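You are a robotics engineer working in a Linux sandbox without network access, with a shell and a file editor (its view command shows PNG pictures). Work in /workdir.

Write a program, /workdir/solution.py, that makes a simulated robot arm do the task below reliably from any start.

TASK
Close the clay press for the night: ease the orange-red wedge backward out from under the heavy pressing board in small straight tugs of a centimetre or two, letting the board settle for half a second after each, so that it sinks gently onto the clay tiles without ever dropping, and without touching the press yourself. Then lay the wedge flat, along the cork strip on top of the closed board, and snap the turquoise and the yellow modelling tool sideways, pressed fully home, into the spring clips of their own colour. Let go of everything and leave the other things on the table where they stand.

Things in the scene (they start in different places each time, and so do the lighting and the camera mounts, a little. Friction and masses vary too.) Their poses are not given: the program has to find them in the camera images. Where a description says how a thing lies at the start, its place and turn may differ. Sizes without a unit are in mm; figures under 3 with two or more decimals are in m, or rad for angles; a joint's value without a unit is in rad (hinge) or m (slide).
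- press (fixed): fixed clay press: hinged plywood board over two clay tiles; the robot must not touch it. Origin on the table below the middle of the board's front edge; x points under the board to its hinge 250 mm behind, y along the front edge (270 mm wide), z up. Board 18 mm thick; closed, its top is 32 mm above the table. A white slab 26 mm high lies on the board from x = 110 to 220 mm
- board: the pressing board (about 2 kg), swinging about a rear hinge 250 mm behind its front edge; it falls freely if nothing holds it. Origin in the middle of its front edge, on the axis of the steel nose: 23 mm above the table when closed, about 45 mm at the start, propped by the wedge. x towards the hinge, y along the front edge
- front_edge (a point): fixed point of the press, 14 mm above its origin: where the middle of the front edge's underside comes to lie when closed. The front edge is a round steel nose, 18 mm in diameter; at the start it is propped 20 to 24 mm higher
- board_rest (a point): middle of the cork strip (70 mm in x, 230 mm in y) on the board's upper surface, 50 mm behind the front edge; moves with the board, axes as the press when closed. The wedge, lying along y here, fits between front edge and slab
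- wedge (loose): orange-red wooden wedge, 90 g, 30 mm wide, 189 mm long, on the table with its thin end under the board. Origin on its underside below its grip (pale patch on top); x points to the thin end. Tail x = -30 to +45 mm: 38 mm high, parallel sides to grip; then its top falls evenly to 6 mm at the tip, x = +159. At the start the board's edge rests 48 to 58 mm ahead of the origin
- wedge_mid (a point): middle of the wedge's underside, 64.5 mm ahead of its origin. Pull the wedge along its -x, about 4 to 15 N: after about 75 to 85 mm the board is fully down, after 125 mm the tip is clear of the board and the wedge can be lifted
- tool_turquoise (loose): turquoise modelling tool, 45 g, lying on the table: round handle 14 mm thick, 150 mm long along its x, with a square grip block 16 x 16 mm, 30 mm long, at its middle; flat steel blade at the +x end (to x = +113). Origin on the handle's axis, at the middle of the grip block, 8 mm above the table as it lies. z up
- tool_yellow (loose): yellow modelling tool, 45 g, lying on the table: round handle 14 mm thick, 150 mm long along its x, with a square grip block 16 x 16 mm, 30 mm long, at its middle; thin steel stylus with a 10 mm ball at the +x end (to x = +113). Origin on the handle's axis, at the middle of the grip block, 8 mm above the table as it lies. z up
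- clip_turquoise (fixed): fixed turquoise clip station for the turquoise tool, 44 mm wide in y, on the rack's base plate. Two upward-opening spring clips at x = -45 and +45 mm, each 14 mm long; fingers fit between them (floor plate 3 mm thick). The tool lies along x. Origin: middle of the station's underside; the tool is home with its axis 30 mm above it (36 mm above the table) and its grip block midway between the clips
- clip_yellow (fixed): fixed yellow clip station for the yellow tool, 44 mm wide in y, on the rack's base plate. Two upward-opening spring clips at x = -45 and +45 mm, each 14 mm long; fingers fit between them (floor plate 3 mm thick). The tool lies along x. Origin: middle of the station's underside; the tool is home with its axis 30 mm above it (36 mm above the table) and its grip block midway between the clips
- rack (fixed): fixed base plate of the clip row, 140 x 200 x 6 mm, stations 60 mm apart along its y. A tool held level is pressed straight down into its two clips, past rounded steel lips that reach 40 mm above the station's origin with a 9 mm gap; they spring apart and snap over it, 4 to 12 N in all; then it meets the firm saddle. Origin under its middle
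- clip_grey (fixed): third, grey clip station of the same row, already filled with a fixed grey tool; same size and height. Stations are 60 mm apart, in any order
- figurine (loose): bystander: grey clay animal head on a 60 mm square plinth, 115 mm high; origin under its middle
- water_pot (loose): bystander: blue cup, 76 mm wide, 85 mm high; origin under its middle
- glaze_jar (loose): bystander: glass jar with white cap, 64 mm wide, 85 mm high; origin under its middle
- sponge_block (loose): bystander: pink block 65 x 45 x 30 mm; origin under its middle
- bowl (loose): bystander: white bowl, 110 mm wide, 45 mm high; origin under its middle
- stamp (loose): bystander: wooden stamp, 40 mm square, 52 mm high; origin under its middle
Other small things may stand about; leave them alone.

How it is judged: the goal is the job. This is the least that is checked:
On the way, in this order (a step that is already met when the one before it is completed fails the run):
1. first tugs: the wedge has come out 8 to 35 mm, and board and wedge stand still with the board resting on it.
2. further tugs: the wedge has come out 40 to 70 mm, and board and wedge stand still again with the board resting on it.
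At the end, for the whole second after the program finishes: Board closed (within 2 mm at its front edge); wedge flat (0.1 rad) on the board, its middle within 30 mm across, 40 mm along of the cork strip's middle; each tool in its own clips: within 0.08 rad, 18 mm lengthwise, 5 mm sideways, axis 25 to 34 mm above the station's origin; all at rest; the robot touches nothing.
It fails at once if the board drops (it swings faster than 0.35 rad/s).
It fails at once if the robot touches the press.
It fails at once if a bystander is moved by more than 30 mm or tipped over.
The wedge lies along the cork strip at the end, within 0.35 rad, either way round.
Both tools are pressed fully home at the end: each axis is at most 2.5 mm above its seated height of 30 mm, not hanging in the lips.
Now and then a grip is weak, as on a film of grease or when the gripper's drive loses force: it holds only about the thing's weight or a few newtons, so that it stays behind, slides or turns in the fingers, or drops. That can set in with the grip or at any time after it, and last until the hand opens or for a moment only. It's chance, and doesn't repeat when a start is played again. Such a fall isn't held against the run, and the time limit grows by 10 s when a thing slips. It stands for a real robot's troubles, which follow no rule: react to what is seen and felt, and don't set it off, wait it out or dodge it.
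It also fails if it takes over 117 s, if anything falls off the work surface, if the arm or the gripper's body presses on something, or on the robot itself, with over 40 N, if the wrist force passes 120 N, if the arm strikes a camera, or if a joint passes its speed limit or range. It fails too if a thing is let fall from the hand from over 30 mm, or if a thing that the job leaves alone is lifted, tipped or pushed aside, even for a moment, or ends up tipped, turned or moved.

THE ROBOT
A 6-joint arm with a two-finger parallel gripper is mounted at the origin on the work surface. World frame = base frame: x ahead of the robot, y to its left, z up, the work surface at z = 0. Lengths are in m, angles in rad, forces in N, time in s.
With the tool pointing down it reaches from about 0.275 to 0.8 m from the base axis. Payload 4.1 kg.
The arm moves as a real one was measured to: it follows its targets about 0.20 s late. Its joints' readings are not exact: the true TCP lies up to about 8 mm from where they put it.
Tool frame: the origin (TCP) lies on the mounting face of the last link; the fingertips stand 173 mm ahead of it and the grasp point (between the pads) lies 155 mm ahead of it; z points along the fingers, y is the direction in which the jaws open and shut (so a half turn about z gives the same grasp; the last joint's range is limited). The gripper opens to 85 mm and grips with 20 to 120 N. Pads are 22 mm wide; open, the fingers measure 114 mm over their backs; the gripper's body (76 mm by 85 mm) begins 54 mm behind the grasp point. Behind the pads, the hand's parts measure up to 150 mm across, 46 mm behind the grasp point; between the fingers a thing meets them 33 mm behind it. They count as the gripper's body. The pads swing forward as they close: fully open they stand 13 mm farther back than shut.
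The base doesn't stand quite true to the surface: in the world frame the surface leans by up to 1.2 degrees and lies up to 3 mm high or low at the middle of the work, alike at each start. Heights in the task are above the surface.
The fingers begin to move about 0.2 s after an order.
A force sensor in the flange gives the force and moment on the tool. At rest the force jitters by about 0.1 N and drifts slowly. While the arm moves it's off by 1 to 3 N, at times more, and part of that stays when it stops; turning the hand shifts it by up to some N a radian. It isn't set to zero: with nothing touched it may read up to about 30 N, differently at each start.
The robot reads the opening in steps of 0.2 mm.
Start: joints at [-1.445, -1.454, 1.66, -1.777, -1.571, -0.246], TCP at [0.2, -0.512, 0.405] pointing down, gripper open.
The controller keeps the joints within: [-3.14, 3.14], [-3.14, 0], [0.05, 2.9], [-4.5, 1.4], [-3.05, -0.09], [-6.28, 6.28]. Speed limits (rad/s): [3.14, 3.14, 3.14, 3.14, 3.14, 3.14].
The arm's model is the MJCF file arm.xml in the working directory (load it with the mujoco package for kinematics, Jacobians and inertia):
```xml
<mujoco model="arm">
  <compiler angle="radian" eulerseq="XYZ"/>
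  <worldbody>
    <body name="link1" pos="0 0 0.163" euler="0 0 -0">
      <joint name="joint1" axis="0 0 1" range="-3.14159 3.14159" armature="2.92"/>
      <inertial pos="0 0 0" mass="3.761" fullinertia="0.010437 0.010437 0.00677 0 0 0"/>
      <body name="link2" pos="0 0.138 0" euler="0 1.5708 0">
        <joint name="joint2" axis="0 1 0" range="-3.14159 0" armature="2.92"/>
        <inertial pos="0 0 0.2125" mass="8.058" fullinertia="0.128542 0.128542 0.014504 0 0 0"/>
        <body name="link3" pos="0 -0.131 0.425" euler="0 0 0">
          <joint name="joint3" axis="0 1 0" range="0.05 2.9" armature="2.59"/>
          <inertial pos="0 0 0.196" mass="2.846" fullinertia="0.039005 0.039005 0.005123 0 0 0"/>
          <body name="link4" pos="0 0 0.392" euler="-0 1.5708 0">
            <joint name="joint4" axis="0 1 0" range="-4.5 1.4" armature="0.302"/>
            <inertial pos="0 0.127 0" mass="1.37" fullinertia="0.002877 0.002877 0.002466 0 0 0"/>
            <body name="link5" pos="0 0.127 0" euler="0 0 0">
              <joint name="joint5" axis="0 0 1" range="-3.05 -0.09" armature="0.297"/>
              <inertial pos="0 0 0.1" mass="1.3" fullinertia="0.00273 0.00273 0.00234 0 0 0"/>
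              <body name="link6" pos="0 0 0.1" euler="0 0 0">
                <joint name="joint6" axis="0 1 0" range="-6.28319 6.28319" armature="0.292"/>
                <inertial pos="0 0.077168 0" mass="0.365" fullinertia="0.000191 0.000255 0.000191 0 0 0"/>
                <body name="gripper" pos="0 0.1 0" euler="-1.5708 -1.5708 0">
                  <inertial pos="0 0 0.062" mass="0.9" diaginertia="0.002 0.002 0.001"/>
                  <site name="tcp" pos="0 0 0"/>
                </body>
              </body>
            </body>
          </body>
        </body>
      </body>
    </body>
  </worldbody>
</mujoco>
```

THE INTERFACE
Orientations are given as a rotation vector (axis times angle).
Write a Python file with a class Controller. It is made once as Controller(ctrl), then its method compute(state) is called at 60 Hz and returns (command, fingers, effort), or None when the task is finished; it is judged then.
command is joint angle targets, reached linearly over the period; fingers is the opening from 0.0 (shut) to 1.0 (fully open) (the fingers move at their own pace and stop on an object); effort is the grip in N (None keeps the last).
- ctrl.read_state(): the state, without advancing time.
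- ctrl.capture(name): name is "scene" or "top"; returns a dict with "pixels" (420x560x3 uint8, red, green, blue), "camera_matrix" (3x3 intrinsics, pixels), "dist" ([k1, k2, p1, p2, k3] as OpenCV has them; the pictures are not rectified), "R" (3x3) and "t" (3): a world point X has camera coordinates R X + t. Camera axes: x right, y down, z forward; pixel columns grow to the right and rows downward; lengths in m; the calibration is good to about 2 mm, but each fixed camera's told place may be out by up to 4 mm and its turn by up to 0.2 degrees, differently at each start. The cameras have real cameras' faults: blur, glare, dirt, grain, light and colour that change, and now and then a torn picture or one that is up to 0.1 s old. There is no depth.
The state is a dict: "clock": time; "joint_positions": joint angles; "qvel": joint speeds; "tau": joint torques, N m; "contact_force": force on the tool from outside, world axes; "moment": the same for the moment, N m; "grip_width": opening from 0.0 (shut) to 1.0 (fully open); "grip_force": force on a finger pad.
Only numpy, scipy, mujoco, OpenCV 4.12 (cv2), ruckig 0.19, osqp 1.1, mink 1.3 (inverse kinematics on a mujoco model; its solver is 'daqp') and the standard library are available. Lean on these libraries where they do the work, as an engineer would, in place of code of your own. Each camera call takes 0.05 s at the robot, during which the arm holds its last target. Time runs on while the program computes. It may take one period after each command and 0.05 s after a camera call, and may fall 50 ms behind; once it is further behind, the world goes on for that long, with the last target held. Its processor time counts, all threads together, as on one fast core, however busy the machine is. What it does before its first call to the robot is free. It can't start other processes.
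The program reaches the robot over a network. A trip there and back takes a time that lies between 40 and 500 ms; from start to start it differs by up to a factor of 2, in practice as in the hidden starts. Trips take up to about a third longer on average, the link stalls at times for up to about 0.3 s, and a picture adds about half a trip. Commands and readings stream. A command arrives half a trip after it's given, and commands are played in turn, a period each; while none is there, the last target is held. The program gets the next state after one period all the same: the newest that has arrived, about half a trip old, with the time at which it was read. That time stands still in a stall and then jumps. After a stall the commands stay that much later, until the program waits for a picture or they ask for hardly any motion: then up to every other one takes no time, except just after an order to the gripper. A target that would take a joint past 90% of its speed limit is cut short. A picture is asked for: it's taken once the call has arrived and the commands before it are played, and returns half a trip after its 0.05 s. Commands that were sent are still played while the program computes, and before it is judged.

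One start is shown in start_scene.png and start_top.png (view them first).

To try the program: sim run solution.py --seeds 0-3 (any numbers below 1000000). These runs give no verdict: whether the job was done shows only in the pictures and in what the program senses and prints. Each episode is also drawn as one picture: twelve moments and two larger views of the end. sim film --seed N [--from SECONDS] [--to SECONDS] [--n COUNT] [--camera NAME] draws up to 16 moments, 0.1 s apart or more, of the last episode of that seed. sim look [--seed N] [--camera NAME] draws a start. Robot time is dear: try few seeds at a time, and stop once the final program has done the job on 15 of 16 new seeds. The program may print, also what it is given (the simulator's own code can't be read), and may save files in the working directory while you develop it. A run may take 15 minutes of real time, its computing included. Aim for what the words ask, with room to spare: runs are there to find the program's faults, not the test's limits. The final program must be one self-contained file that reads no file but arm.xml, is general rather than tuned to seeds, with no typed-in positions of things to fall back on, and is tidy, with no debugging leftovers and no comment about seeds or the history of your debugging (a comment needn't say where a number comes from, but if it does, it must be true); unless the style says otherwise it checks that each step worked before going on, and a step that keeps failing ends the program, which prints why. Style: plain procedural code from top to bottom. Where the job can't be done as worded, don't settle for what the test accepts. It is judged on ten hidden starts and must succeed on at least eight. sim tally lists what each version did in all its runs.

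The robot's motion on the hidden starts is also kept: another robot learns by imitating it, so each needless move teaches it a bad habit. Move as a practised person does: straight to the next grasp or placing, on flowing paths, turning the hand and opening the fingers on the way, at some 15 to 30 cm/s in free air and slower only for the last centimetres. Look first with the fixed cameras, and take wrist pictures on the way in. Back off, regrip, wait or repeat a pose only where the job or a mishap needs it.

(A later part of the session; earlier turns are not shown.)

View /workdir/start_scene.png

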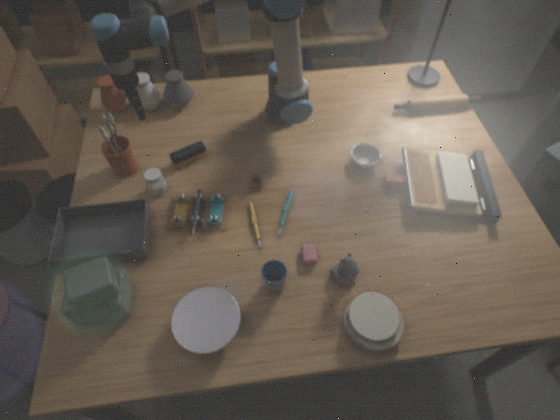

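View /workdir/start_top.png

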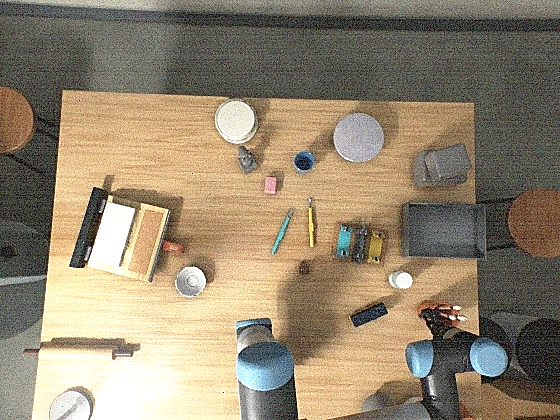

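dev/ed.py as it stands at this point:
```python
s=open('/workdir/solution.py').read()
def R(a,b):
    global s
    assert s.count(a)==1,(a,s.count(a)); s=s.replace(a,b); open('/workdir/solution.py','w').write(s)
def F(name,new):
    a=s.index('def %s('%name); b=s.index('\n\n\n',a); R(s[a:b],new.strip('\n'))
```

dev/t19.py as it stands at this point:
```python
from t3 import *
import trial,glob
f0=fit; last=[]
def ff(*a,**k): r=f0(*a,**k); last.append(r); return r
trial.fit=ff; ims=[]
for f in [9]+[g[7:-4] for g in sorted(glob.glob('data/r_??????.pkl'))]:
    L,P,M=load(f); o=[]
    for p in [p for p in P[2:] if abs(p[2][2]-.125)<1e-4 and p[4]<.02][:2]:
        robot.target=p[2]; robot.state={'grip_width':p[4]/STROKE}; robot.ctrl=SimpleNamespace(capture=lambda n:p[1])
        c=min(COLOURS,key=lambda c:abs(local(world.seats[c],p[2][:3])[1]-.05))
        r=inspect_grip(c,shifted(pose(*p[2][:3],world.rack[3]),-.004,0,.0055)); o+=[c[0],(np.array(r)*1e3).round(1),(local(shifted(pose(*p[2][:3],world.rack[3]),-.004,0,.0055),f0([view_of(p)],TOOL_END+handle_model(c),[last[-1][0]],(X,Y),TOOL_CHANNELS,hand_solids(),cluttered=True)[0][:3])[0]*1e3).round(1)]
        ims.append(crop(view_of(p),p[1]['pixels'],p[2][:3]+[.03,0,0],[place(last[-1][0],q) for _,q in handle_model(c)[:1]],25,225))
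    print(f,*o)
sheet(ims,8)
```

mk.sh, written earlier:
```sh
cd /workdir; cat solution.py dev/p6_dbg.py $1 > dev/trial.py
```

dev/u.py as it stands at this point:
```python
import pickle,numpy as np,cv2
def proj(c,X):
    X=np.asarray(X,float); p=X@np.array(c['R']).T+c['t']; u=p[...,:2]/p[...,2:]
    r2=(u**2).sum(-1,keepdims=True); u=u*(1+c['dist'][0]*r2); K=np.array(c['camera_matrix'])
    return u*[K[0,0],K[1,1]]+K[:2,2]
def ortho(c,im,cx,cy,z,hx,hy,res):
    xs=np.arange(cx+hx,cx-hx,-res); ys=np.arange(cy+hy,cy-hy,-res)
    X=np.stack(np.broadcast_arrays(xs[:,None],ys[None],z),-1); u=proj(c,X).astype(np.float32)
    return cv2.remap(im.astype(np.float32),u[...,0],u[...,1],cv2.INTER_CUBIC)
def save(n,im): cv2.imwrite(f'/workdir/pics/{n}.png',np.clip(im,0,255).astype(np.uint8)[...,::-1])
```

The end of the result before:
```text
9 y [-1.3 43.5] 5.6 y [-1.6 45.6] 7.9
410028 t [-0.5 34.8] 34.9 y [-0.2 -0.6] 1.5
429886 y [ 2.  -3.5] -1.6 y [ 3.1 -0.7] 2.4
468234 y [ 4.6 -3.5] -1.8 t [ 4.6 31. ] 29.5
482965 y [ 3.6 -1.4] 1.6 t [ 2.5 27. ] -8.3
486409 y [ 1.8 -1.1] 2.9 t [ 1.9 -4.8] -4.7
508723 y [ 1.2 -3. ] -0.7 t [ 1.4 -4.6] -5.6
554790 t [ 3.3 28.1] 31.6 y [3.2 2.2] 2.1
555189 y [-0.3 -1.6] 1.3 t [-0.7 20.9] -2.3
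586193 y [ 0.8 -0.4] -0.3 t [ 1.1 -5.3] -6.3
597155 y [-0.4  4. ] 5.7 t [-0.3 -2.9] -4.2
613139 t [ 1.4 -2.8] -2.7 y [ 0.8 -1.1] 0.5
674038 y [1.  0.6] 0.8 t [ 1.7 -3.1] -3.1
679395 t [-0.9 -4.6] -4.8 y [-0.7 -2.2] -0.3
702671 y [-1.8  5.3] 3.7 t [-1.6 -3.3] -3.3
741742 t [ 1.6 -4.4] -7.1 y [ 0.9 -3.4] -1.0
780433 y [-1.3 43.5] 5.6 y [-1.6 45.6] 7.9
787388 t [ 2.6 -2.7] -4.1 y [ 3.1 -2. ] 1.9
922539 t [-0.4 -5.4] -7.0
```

```bash
cd /workdir/dev; python - <<'E'
from ed import R,F
R("""    tool, _ = fit([view], handle_model(colour), guesses, (X, Y), TOOL_CHANNELS, hand_solids(), cluttered=True)
""","""    model, hidden = TOOL_END + handle_model(colour), hand_solids()
    tool, colours = fit([view], model, guesses, (X, Y), TOOL_CHANNELS, hidden, cluttered=True)
    if (colours["steel"] - colours[colour]) @ TINTS[colour] > 0:   # the model's steel end has settled on the handle
        tool, _ = fit([view], model, [shifted(tool, 36 * MM)], (X, Y), TOOL_CHANNELS, hidden, cluttered=True)
""")
R("TOOL_EFFORT = 40","TOOL_EFFORT = 28               # light, so that a jammed tool slides rather than overloads the wrist")
R("def press_home(home, approach, dropped=lambda: False):","def press_home(home, approach, speed, dropped=lambda: False):")
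R("(home, 0.013, 0)","(home, speed, 0)")
R("TOOL_WIDTH / 2), []))","TOOL_WIDTH / 2), [], PRESS_SPEED))")
R("FAST, 45 * MM)], dropped)","FAST, 45 * MM)], speed, dropped)")
R("    crept = 0\n","    crept, speed = 0, PRESS_SPEED if tool[Z] < TOOL_WIDTH / 2 + MM else PRESS_SPEED / 3\n")
R("""        if not there:   # the grip failed for a moment only
""","""        if not there:   # the grip failed for a moment: the tool may have sunk, and meet the saddle early
            speed = PRESS_SPEED / 3
""")
R("FIRM = 15 ","PRESS_SPEED = 0.013            # m/s through the lips\nFIRM = 15 ")
R("""        following = yield from grip(WEDGE_WIDTH, WEDGE_EFFORT)
        while following and out < TIP_CLEAR:""","""        following, behind = (yield from grip(WEDGE_WIDTH, WEDGE_EFFORT)), 0
        while following and out - max(behind, 0) < TIP_CLEAR:""")
R("TIP_CLEAR = 130 * MM","TIP_CLEAR = 127 * MM"); R("-TIP_CLEAR - 50 * MM","-TIP_CLEAR - TUG - 35 * MM")
R("if behind > 8 * MM or not holding(WEDGE_WIDTH)","if behind > 10 * MM or not gripping(WEDGE_WIDTH)")
R("""    score, cup, _ = search(views, [[("table", rod(0, 0, 55)[:, ::-1]), CUP[1]]], 75""","""    pattern = [("table", rod(0, 0, 55)[:, ::-1]), CUP[1]]
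    score, cup, _ = search(views, [pattern], 75""")
R("""    if gripping(WEDGE_WIDTH) and shows(colours, "orange", "slope") and (tip[Z] > BOARD_TOP + 10 * MM or over_board(tip)):""","""    clears_nose = tip[Z] > BOARD_TOP + 10 * MM or over_board(tip)
    if gripping(WEDGE_WIDTH) and shows(colours, "orange", "slope") and clears_nose:""")
R("TRIES = 4","TRIES = 5")
E
cd ..; sh dev/mk.sh; python dev/t19.py | cut -c1-60; awk 'length>120' solution.py; sim run solution.py --seeds 300-307
```

```text
9 y [-1.3  5.6] 5.6 y [-1.6  7.9] 7.9
410028 t [-0.5 -6.6] -6.6 y [-0.2  1.5] 1.5
429886 y [ 2.  -1.6] -1.6 y [3.1 2.4] 2.4
468234 y [ 4.6 -1.8] -1.8 t [ 4.6 -3.9] -3.9
482965 y [3.6 1.6] 1.6 t [ 2.5 -8.9] -8.9
486409 y [1.8 2.9] 2.9 t [ 1.9 -4.7] -4.7
508723 y [ 1.2 -0.8] -0.7 t [ 1.4 -5.6] -5.6
554790 t [ 3.3 -7.8] -7.8 y [3.2 2.1] 2.1
555189 y [-0.3  1.4] 1.3 t [-0.7 -2.2] -2.2
586193 y [ 0.8 -0.3] -0.3 t [ 1.1 -6.2] -6.3
597155 y [-0.4  5.7] 5.7 t [-0.3 -4.2] -4.2
613139 t [ 1.4 -2.7] -2.7 y [0.8 0.5] 0.5
674038 y [1.  0.8] 0.8 t [ 1.7 -3.1] -3.1
679395 t [-0.9 -4.8] -4.8 y [-0.7 -0.3] -0.3
702671 y [-1.8  3.7] 3.7 t [-1.6 -3. ] -3.0
741742 t [ 1.6 -7.1] -7.1 y [ 0.9 -1. ] -1.0
780433 y [-1.3  5.6] 5.6 y [-1.6  7.9] 7.9
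787388 t [ 2.6 -4.1] -4.1 y [3.1 1.9] 1.9
922539 t [-0.4 -7. ] -7.0
seed 300: ran (47.9 s, 0.5 s of it while the program computed)
  peaks (forces smoothed over 0.04 s; joint_speed as a share of its limit): {'wrist_N': 27.99, 'joint_speed': 0.62}
  printed:
    Done.
seed 301: ran (51.37 s, 0.72 s of it while the program computed)
  peaks (forces smoothed over 0.04 s; joint_speed as a share of its limit): {'wrist_N': 27.7, 'joint_speed': 0.62}
  printed:
    The yellow tool lies in the wedge's way; putting it away first.
    The turquoise tool slid in the fingers; pushing it home with the fingertips.
    Done.
seed 302: ran (48.24 s, 0.75 s of it while the program computed)
  peaks (forces smoothed over 0.04 s; joint_speed as a share of its limit): {'wrist_N': 28.27, 'joint_speed': 0.61}
  printed:
    Done.
seed 303: ran (46.42 s, 0.57 s of it while the program computed)
  peaks (forces smoothed over 0.04 s; joint_speed as a share of its limit): {'wrist_N': 34.95, 'joint_speed': 0.62}
  printed:
    Done.
seed 304: ran (45.41 s, 0.46 s of it while the program computed)
  peaks (forces smoothed over 0.04 s; joint_speed as a share of its limit): {'wrist_N': 38.57, 'joint_speed': 0.62}
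  printed:
    The turquoise tool lies in the wedge's way; putting it away first.
    Done.
seed 305: ran (44.55 s, 0.53 s of it while the program computed)
  peaks (forces smoothed over 0.04 s; joint_speed as a share of its limit): {'wrist_N': 30.41, 'joint_speed': 0.6}
  printed:
    Done.
seed 306: ran (46.43 s, 0.5 s of it while the program computed)
  peaks (forces smoothed over 0.04 s; joint_speed as a share of its limit): {'wrist_N': 61.26, 'joint_speed': 0.61}
  printed:
    The yellow tool lies in the wedge's way; putting it away first.
    Done.
seed 307: ran (45.28 s, 0.55 s of it while the program computed)
  peaks (forces smoothed over 0.04 s; joint_speed as a share of its limit): {'wrist_N': 29.74, 'joint_speed': 0.63}
  printed:
    The turquoise tool lies in the wedge's way; putting it away first.
    Done.
seed 300 drawn, picture: /workdir/pics/film_65_300.png
seed 301 drawn, picture: /workdir/pics/film_65_301.png
seed 302 drawn, picture: /workdir/pics/film_65_302.png
seed 303 drawn, picture: /workdir/pics/film_65_303.png
seed 304 drawn, picture: /workdir/pics/film_65_304.png
seed 305 drawn, picture: /workdir/pics/film_65_305.png
seed 306 drawn, picture: /workdir/pics/film_65_306.png
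seed 307 drawn, picture: /workdir/pics/film_65_307.png
8 run
```

```bash
cd /workdir; sim run solution.py --seeds 308-315 | grep -v drawn; sim tally | tail -2; python - <<'E'
import cv2,glob,numpy as np
for n,r in(('f',range(300,308)),('g',range(308,316))):
    ims=[]
    for s in r:
        b=cv2.imread(glob.glob(f'pics/film_*_{s}.png')[0]); c=cv2.resize(b[835:985,740:1140],(960,360),interpolation=cv2.INTER_CUBIC); cv2.putText(c,str(s),(5,25),0,.8,(0,0,255),2); ims.append(c)
    cv2.imwrite(f'pics/{n}.png',np.vstack([np.hstack(ims[i:i+2]) for i in range(0,8,2)]))
E
```

View /workdir/pics/f.png

View /workdir/pics/g.png

```text
seed 308: ran (57.95 s, 0.82 s of it while the program computed)
  peaks (forces smoothed over 0.04 s; joint_speed as a share of its limit): {'wrist_N': 32.29, 'joint_speed': 0.6}
  printed:
    The turquoise tool lies in the wedge's way; putting it away first.
    The yellow tool needs a new grip; looking for it.
    Done.
seed 309: ran (45.48 s, 0.4 s of it while the program computed)
  peaks (forces smoothed over 0.04 s; joint_speed as a share of its limit): {'wrist_N': 30.37, 'joint_speed': 0.63}
  printed:
    The turquoise tool lies in the wedge's way; putting it away first.
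    Done.
seed 310: ran (46.84 s, 0.47 s of it while the program computed)
  peaks (forces smoothed over 0.04 s; joint_speed as a share of its limit): {'wrist_N': 29.53, 'joint_speed': 0.6}
  printed:
    Done.
seed 311: ran (55.21 s, 0.63 s of it while the program computed)
  peaks (forces smoothed over 0.04 s; joint_speed as a share of its limit): {'wrist_N': 30.11, 'joint_speed': 0.66}
  printed:
    The yellow tool lies in the wedge's way; putting it away first.
    The turquoise tool needs a new grip; looking for it.
    The turquoise tool needs a new grip; looking for it.
    Done.
seed 312: ran (51.11 s, 0.27 s of it while the program computed)
  peaks (forces smoothed over 0.04 s; joint_speed as a share of its limit): {'wrist_N': 30.6, 'joint_speed': 0.63}
  printed:
    The turquoise tool lies in the wedge's way; putting it away first.
    The wedge did not come along; taking a new grip.
    The wedge did not come along; taking a new grip.
    Done.
seed 313: ran (51.65 s, 0.67 s of it while the program computed)
  peaks (forces smoothed over 0.04 s; joint_speed as a share of its limit): {'wrist_N': 28.17, 'joint_speed': 0.61}
  printed:
    The turquoise tool lies in the wedge's way; putting it away first.
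    The turquoise tool slid in the fingers; pushing it home with the fingertips.
    Done.
seed 314: ran (48.46 s, 0.37 s of it while the program computed)
  peaks (forces smoothed over 0.04 s; joint_speed as a share of its limit): {'wrist_N': 36.91, 'joint_speed': 0.62}
  printed:
    The wedge did not come along; taking a new grip.
    Done.
seed 315: ran (49.63 s, 0.46 s of it while the program computed)
  peaks (forces smoothed over 0.04 s; joint_speed as a share of its limit): {'wrist_N': 38.13, 'joint_speed': 0.62}
  printed:
    Done.
8 run
version 16, dev/trial.py: 1 runs, on seeds 203; peak wrist force 29 N, highest fall 1 mm, largest shift of a thing to be left alone 0 mm
version 17, solution.py as it stands: 16 runs, on seeds 300-315; peak wrist force 61 N, highest fall 0 mm, largest shift of a thing to be left alone 40 mm
```

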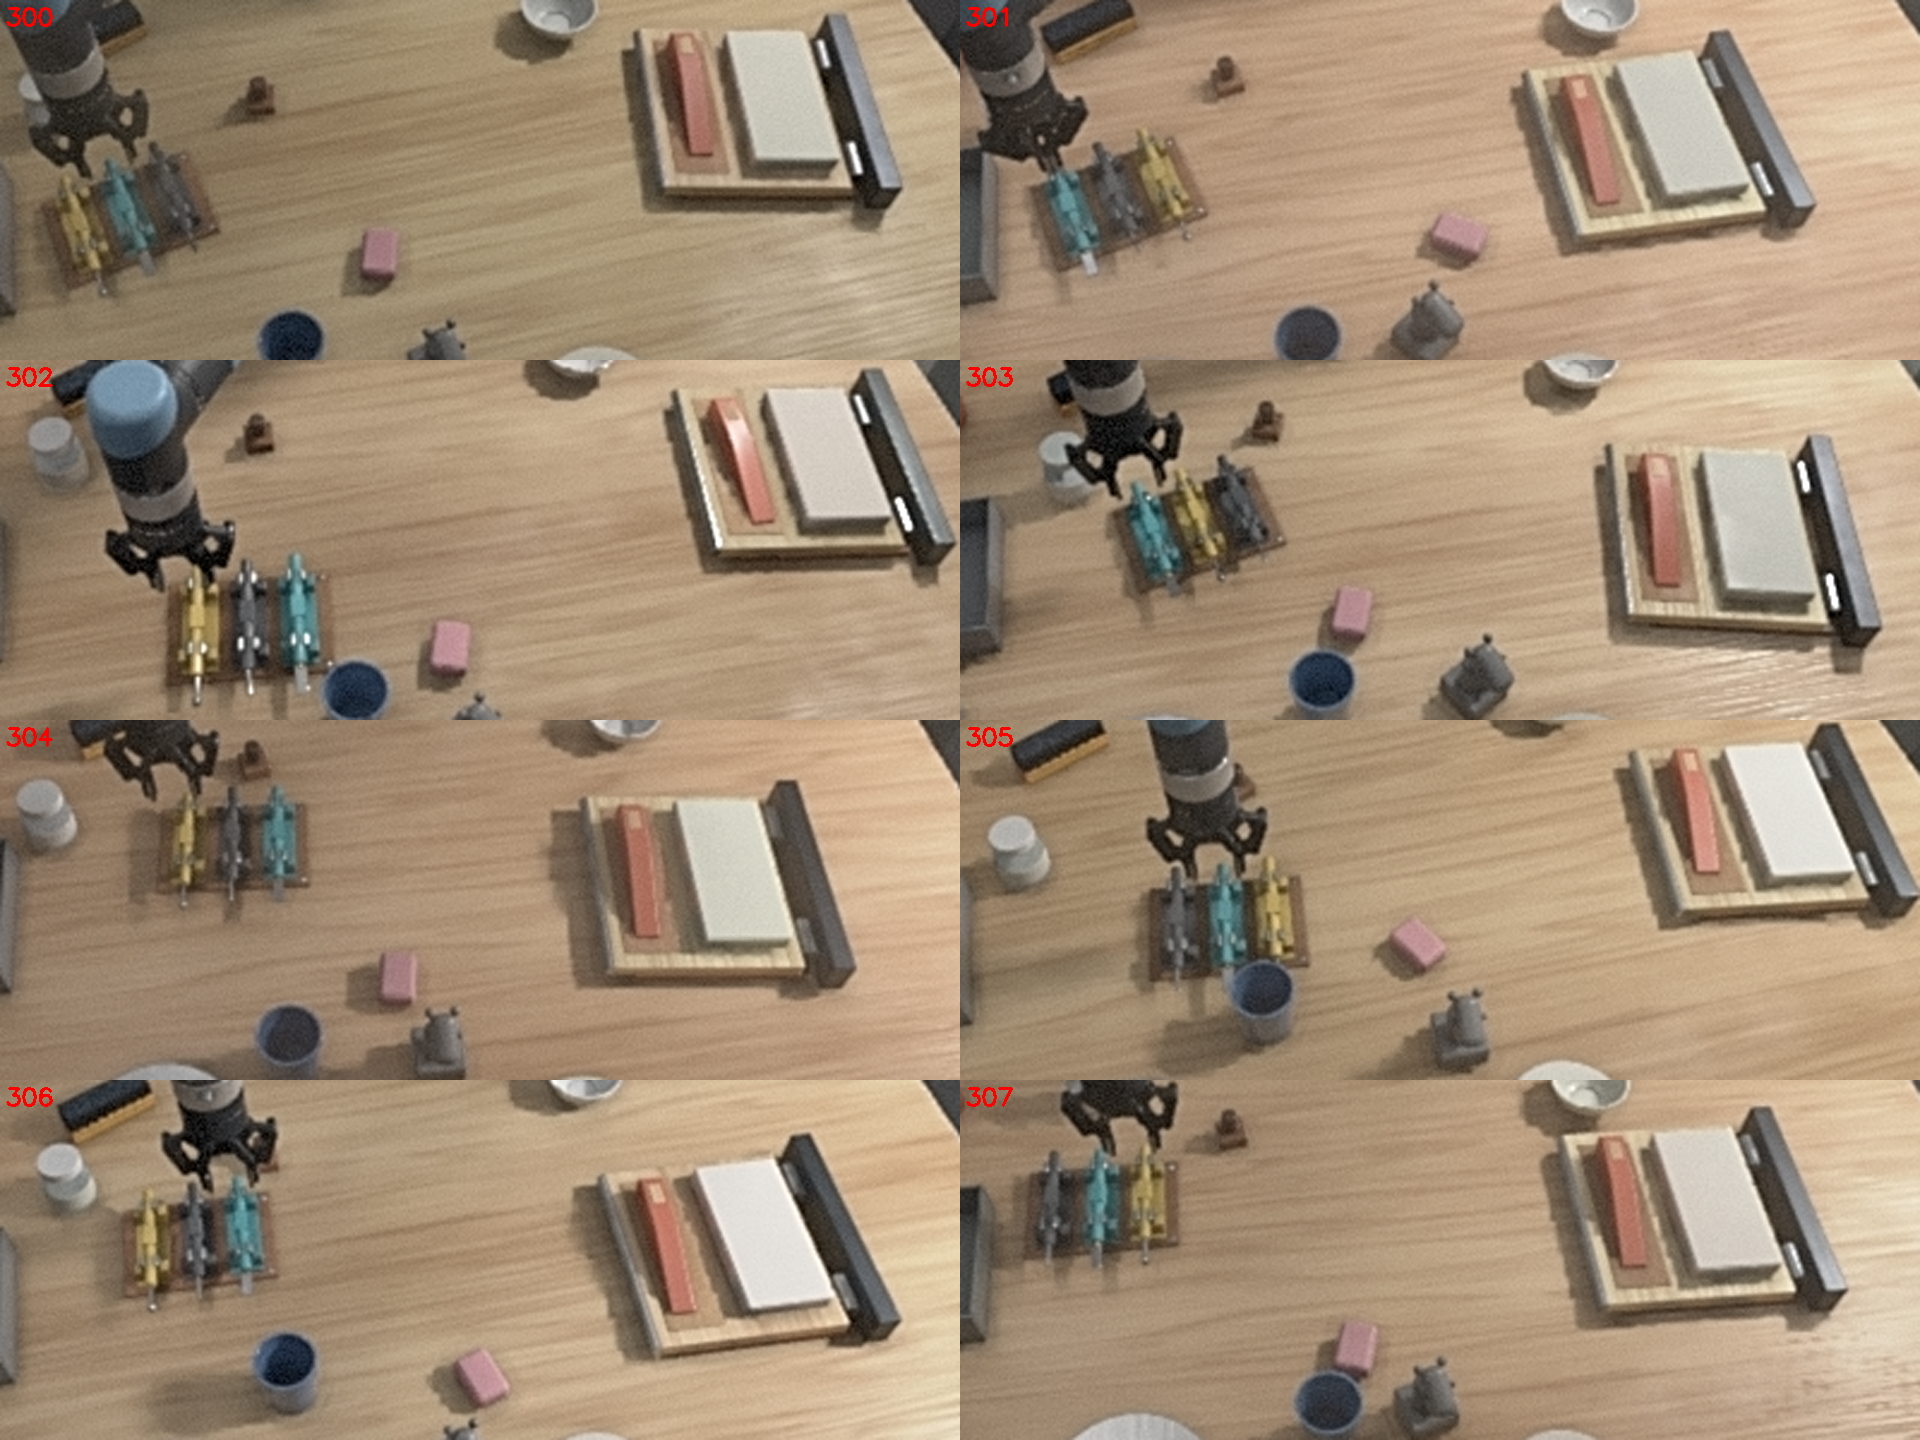

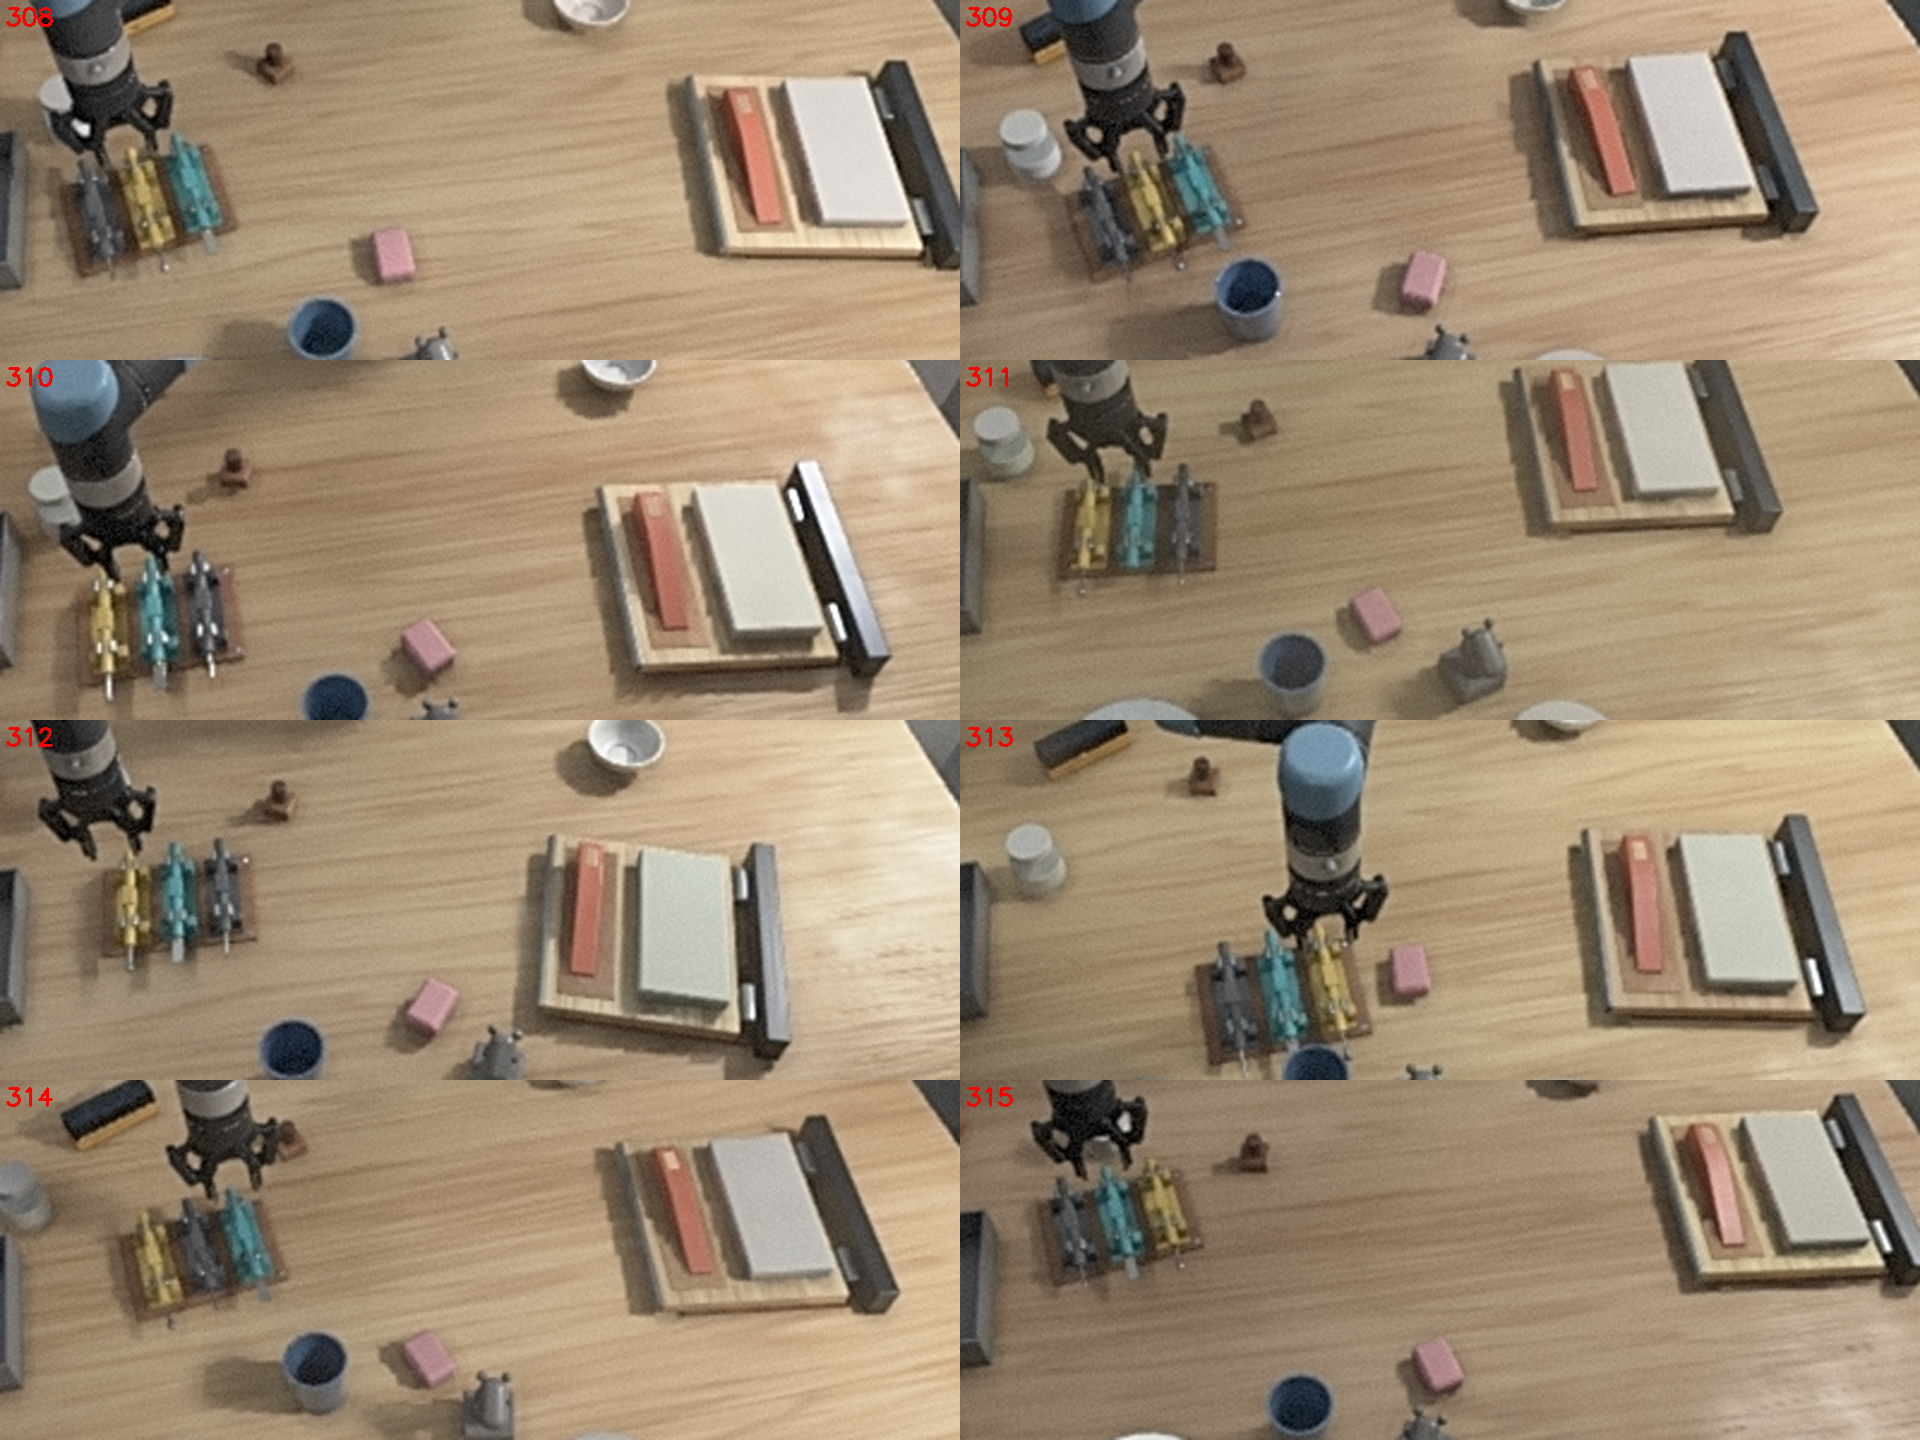

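```bash
cd /workdir; cat > dev/diff.py <<'E'
import cv2,glob,numpy as np,sys
ims=[]
for s in range(int(sys.argv[1]),int(sys.argv[1])+16):
    b=cv2.imread(sorted(glob.glob(f'pics/film_*_{s}.png'))[0]); a=b[55:185,60:270]; e=b[450+55:450+185,960:1170]
    c=cv2.resize(np.hstack([a,e]),None,fx=1.55,fy=1.55,interpolation=cv2.INTER_CUBIC); cv2.putText(c,str(s),(5,25),0,.8,(0,0,255),2); ims.append(c)
ims+=[c*0]*2
cv2.imwrite('pics/f.png',np.vstack([np.hstack(ims[i:i+3]) for i in range(0,18,3)]))
E
python dev/diff.py 300; sim film --seed 313 --from 21 --to 36 --n 9; cp $(ls -t pics/part*.png | head -1) pics/g.png
```

View /workdir/pics/f.png

View /workdir/pics/g.png

```text
picture: /workdir/pics/part_3_313.png
```

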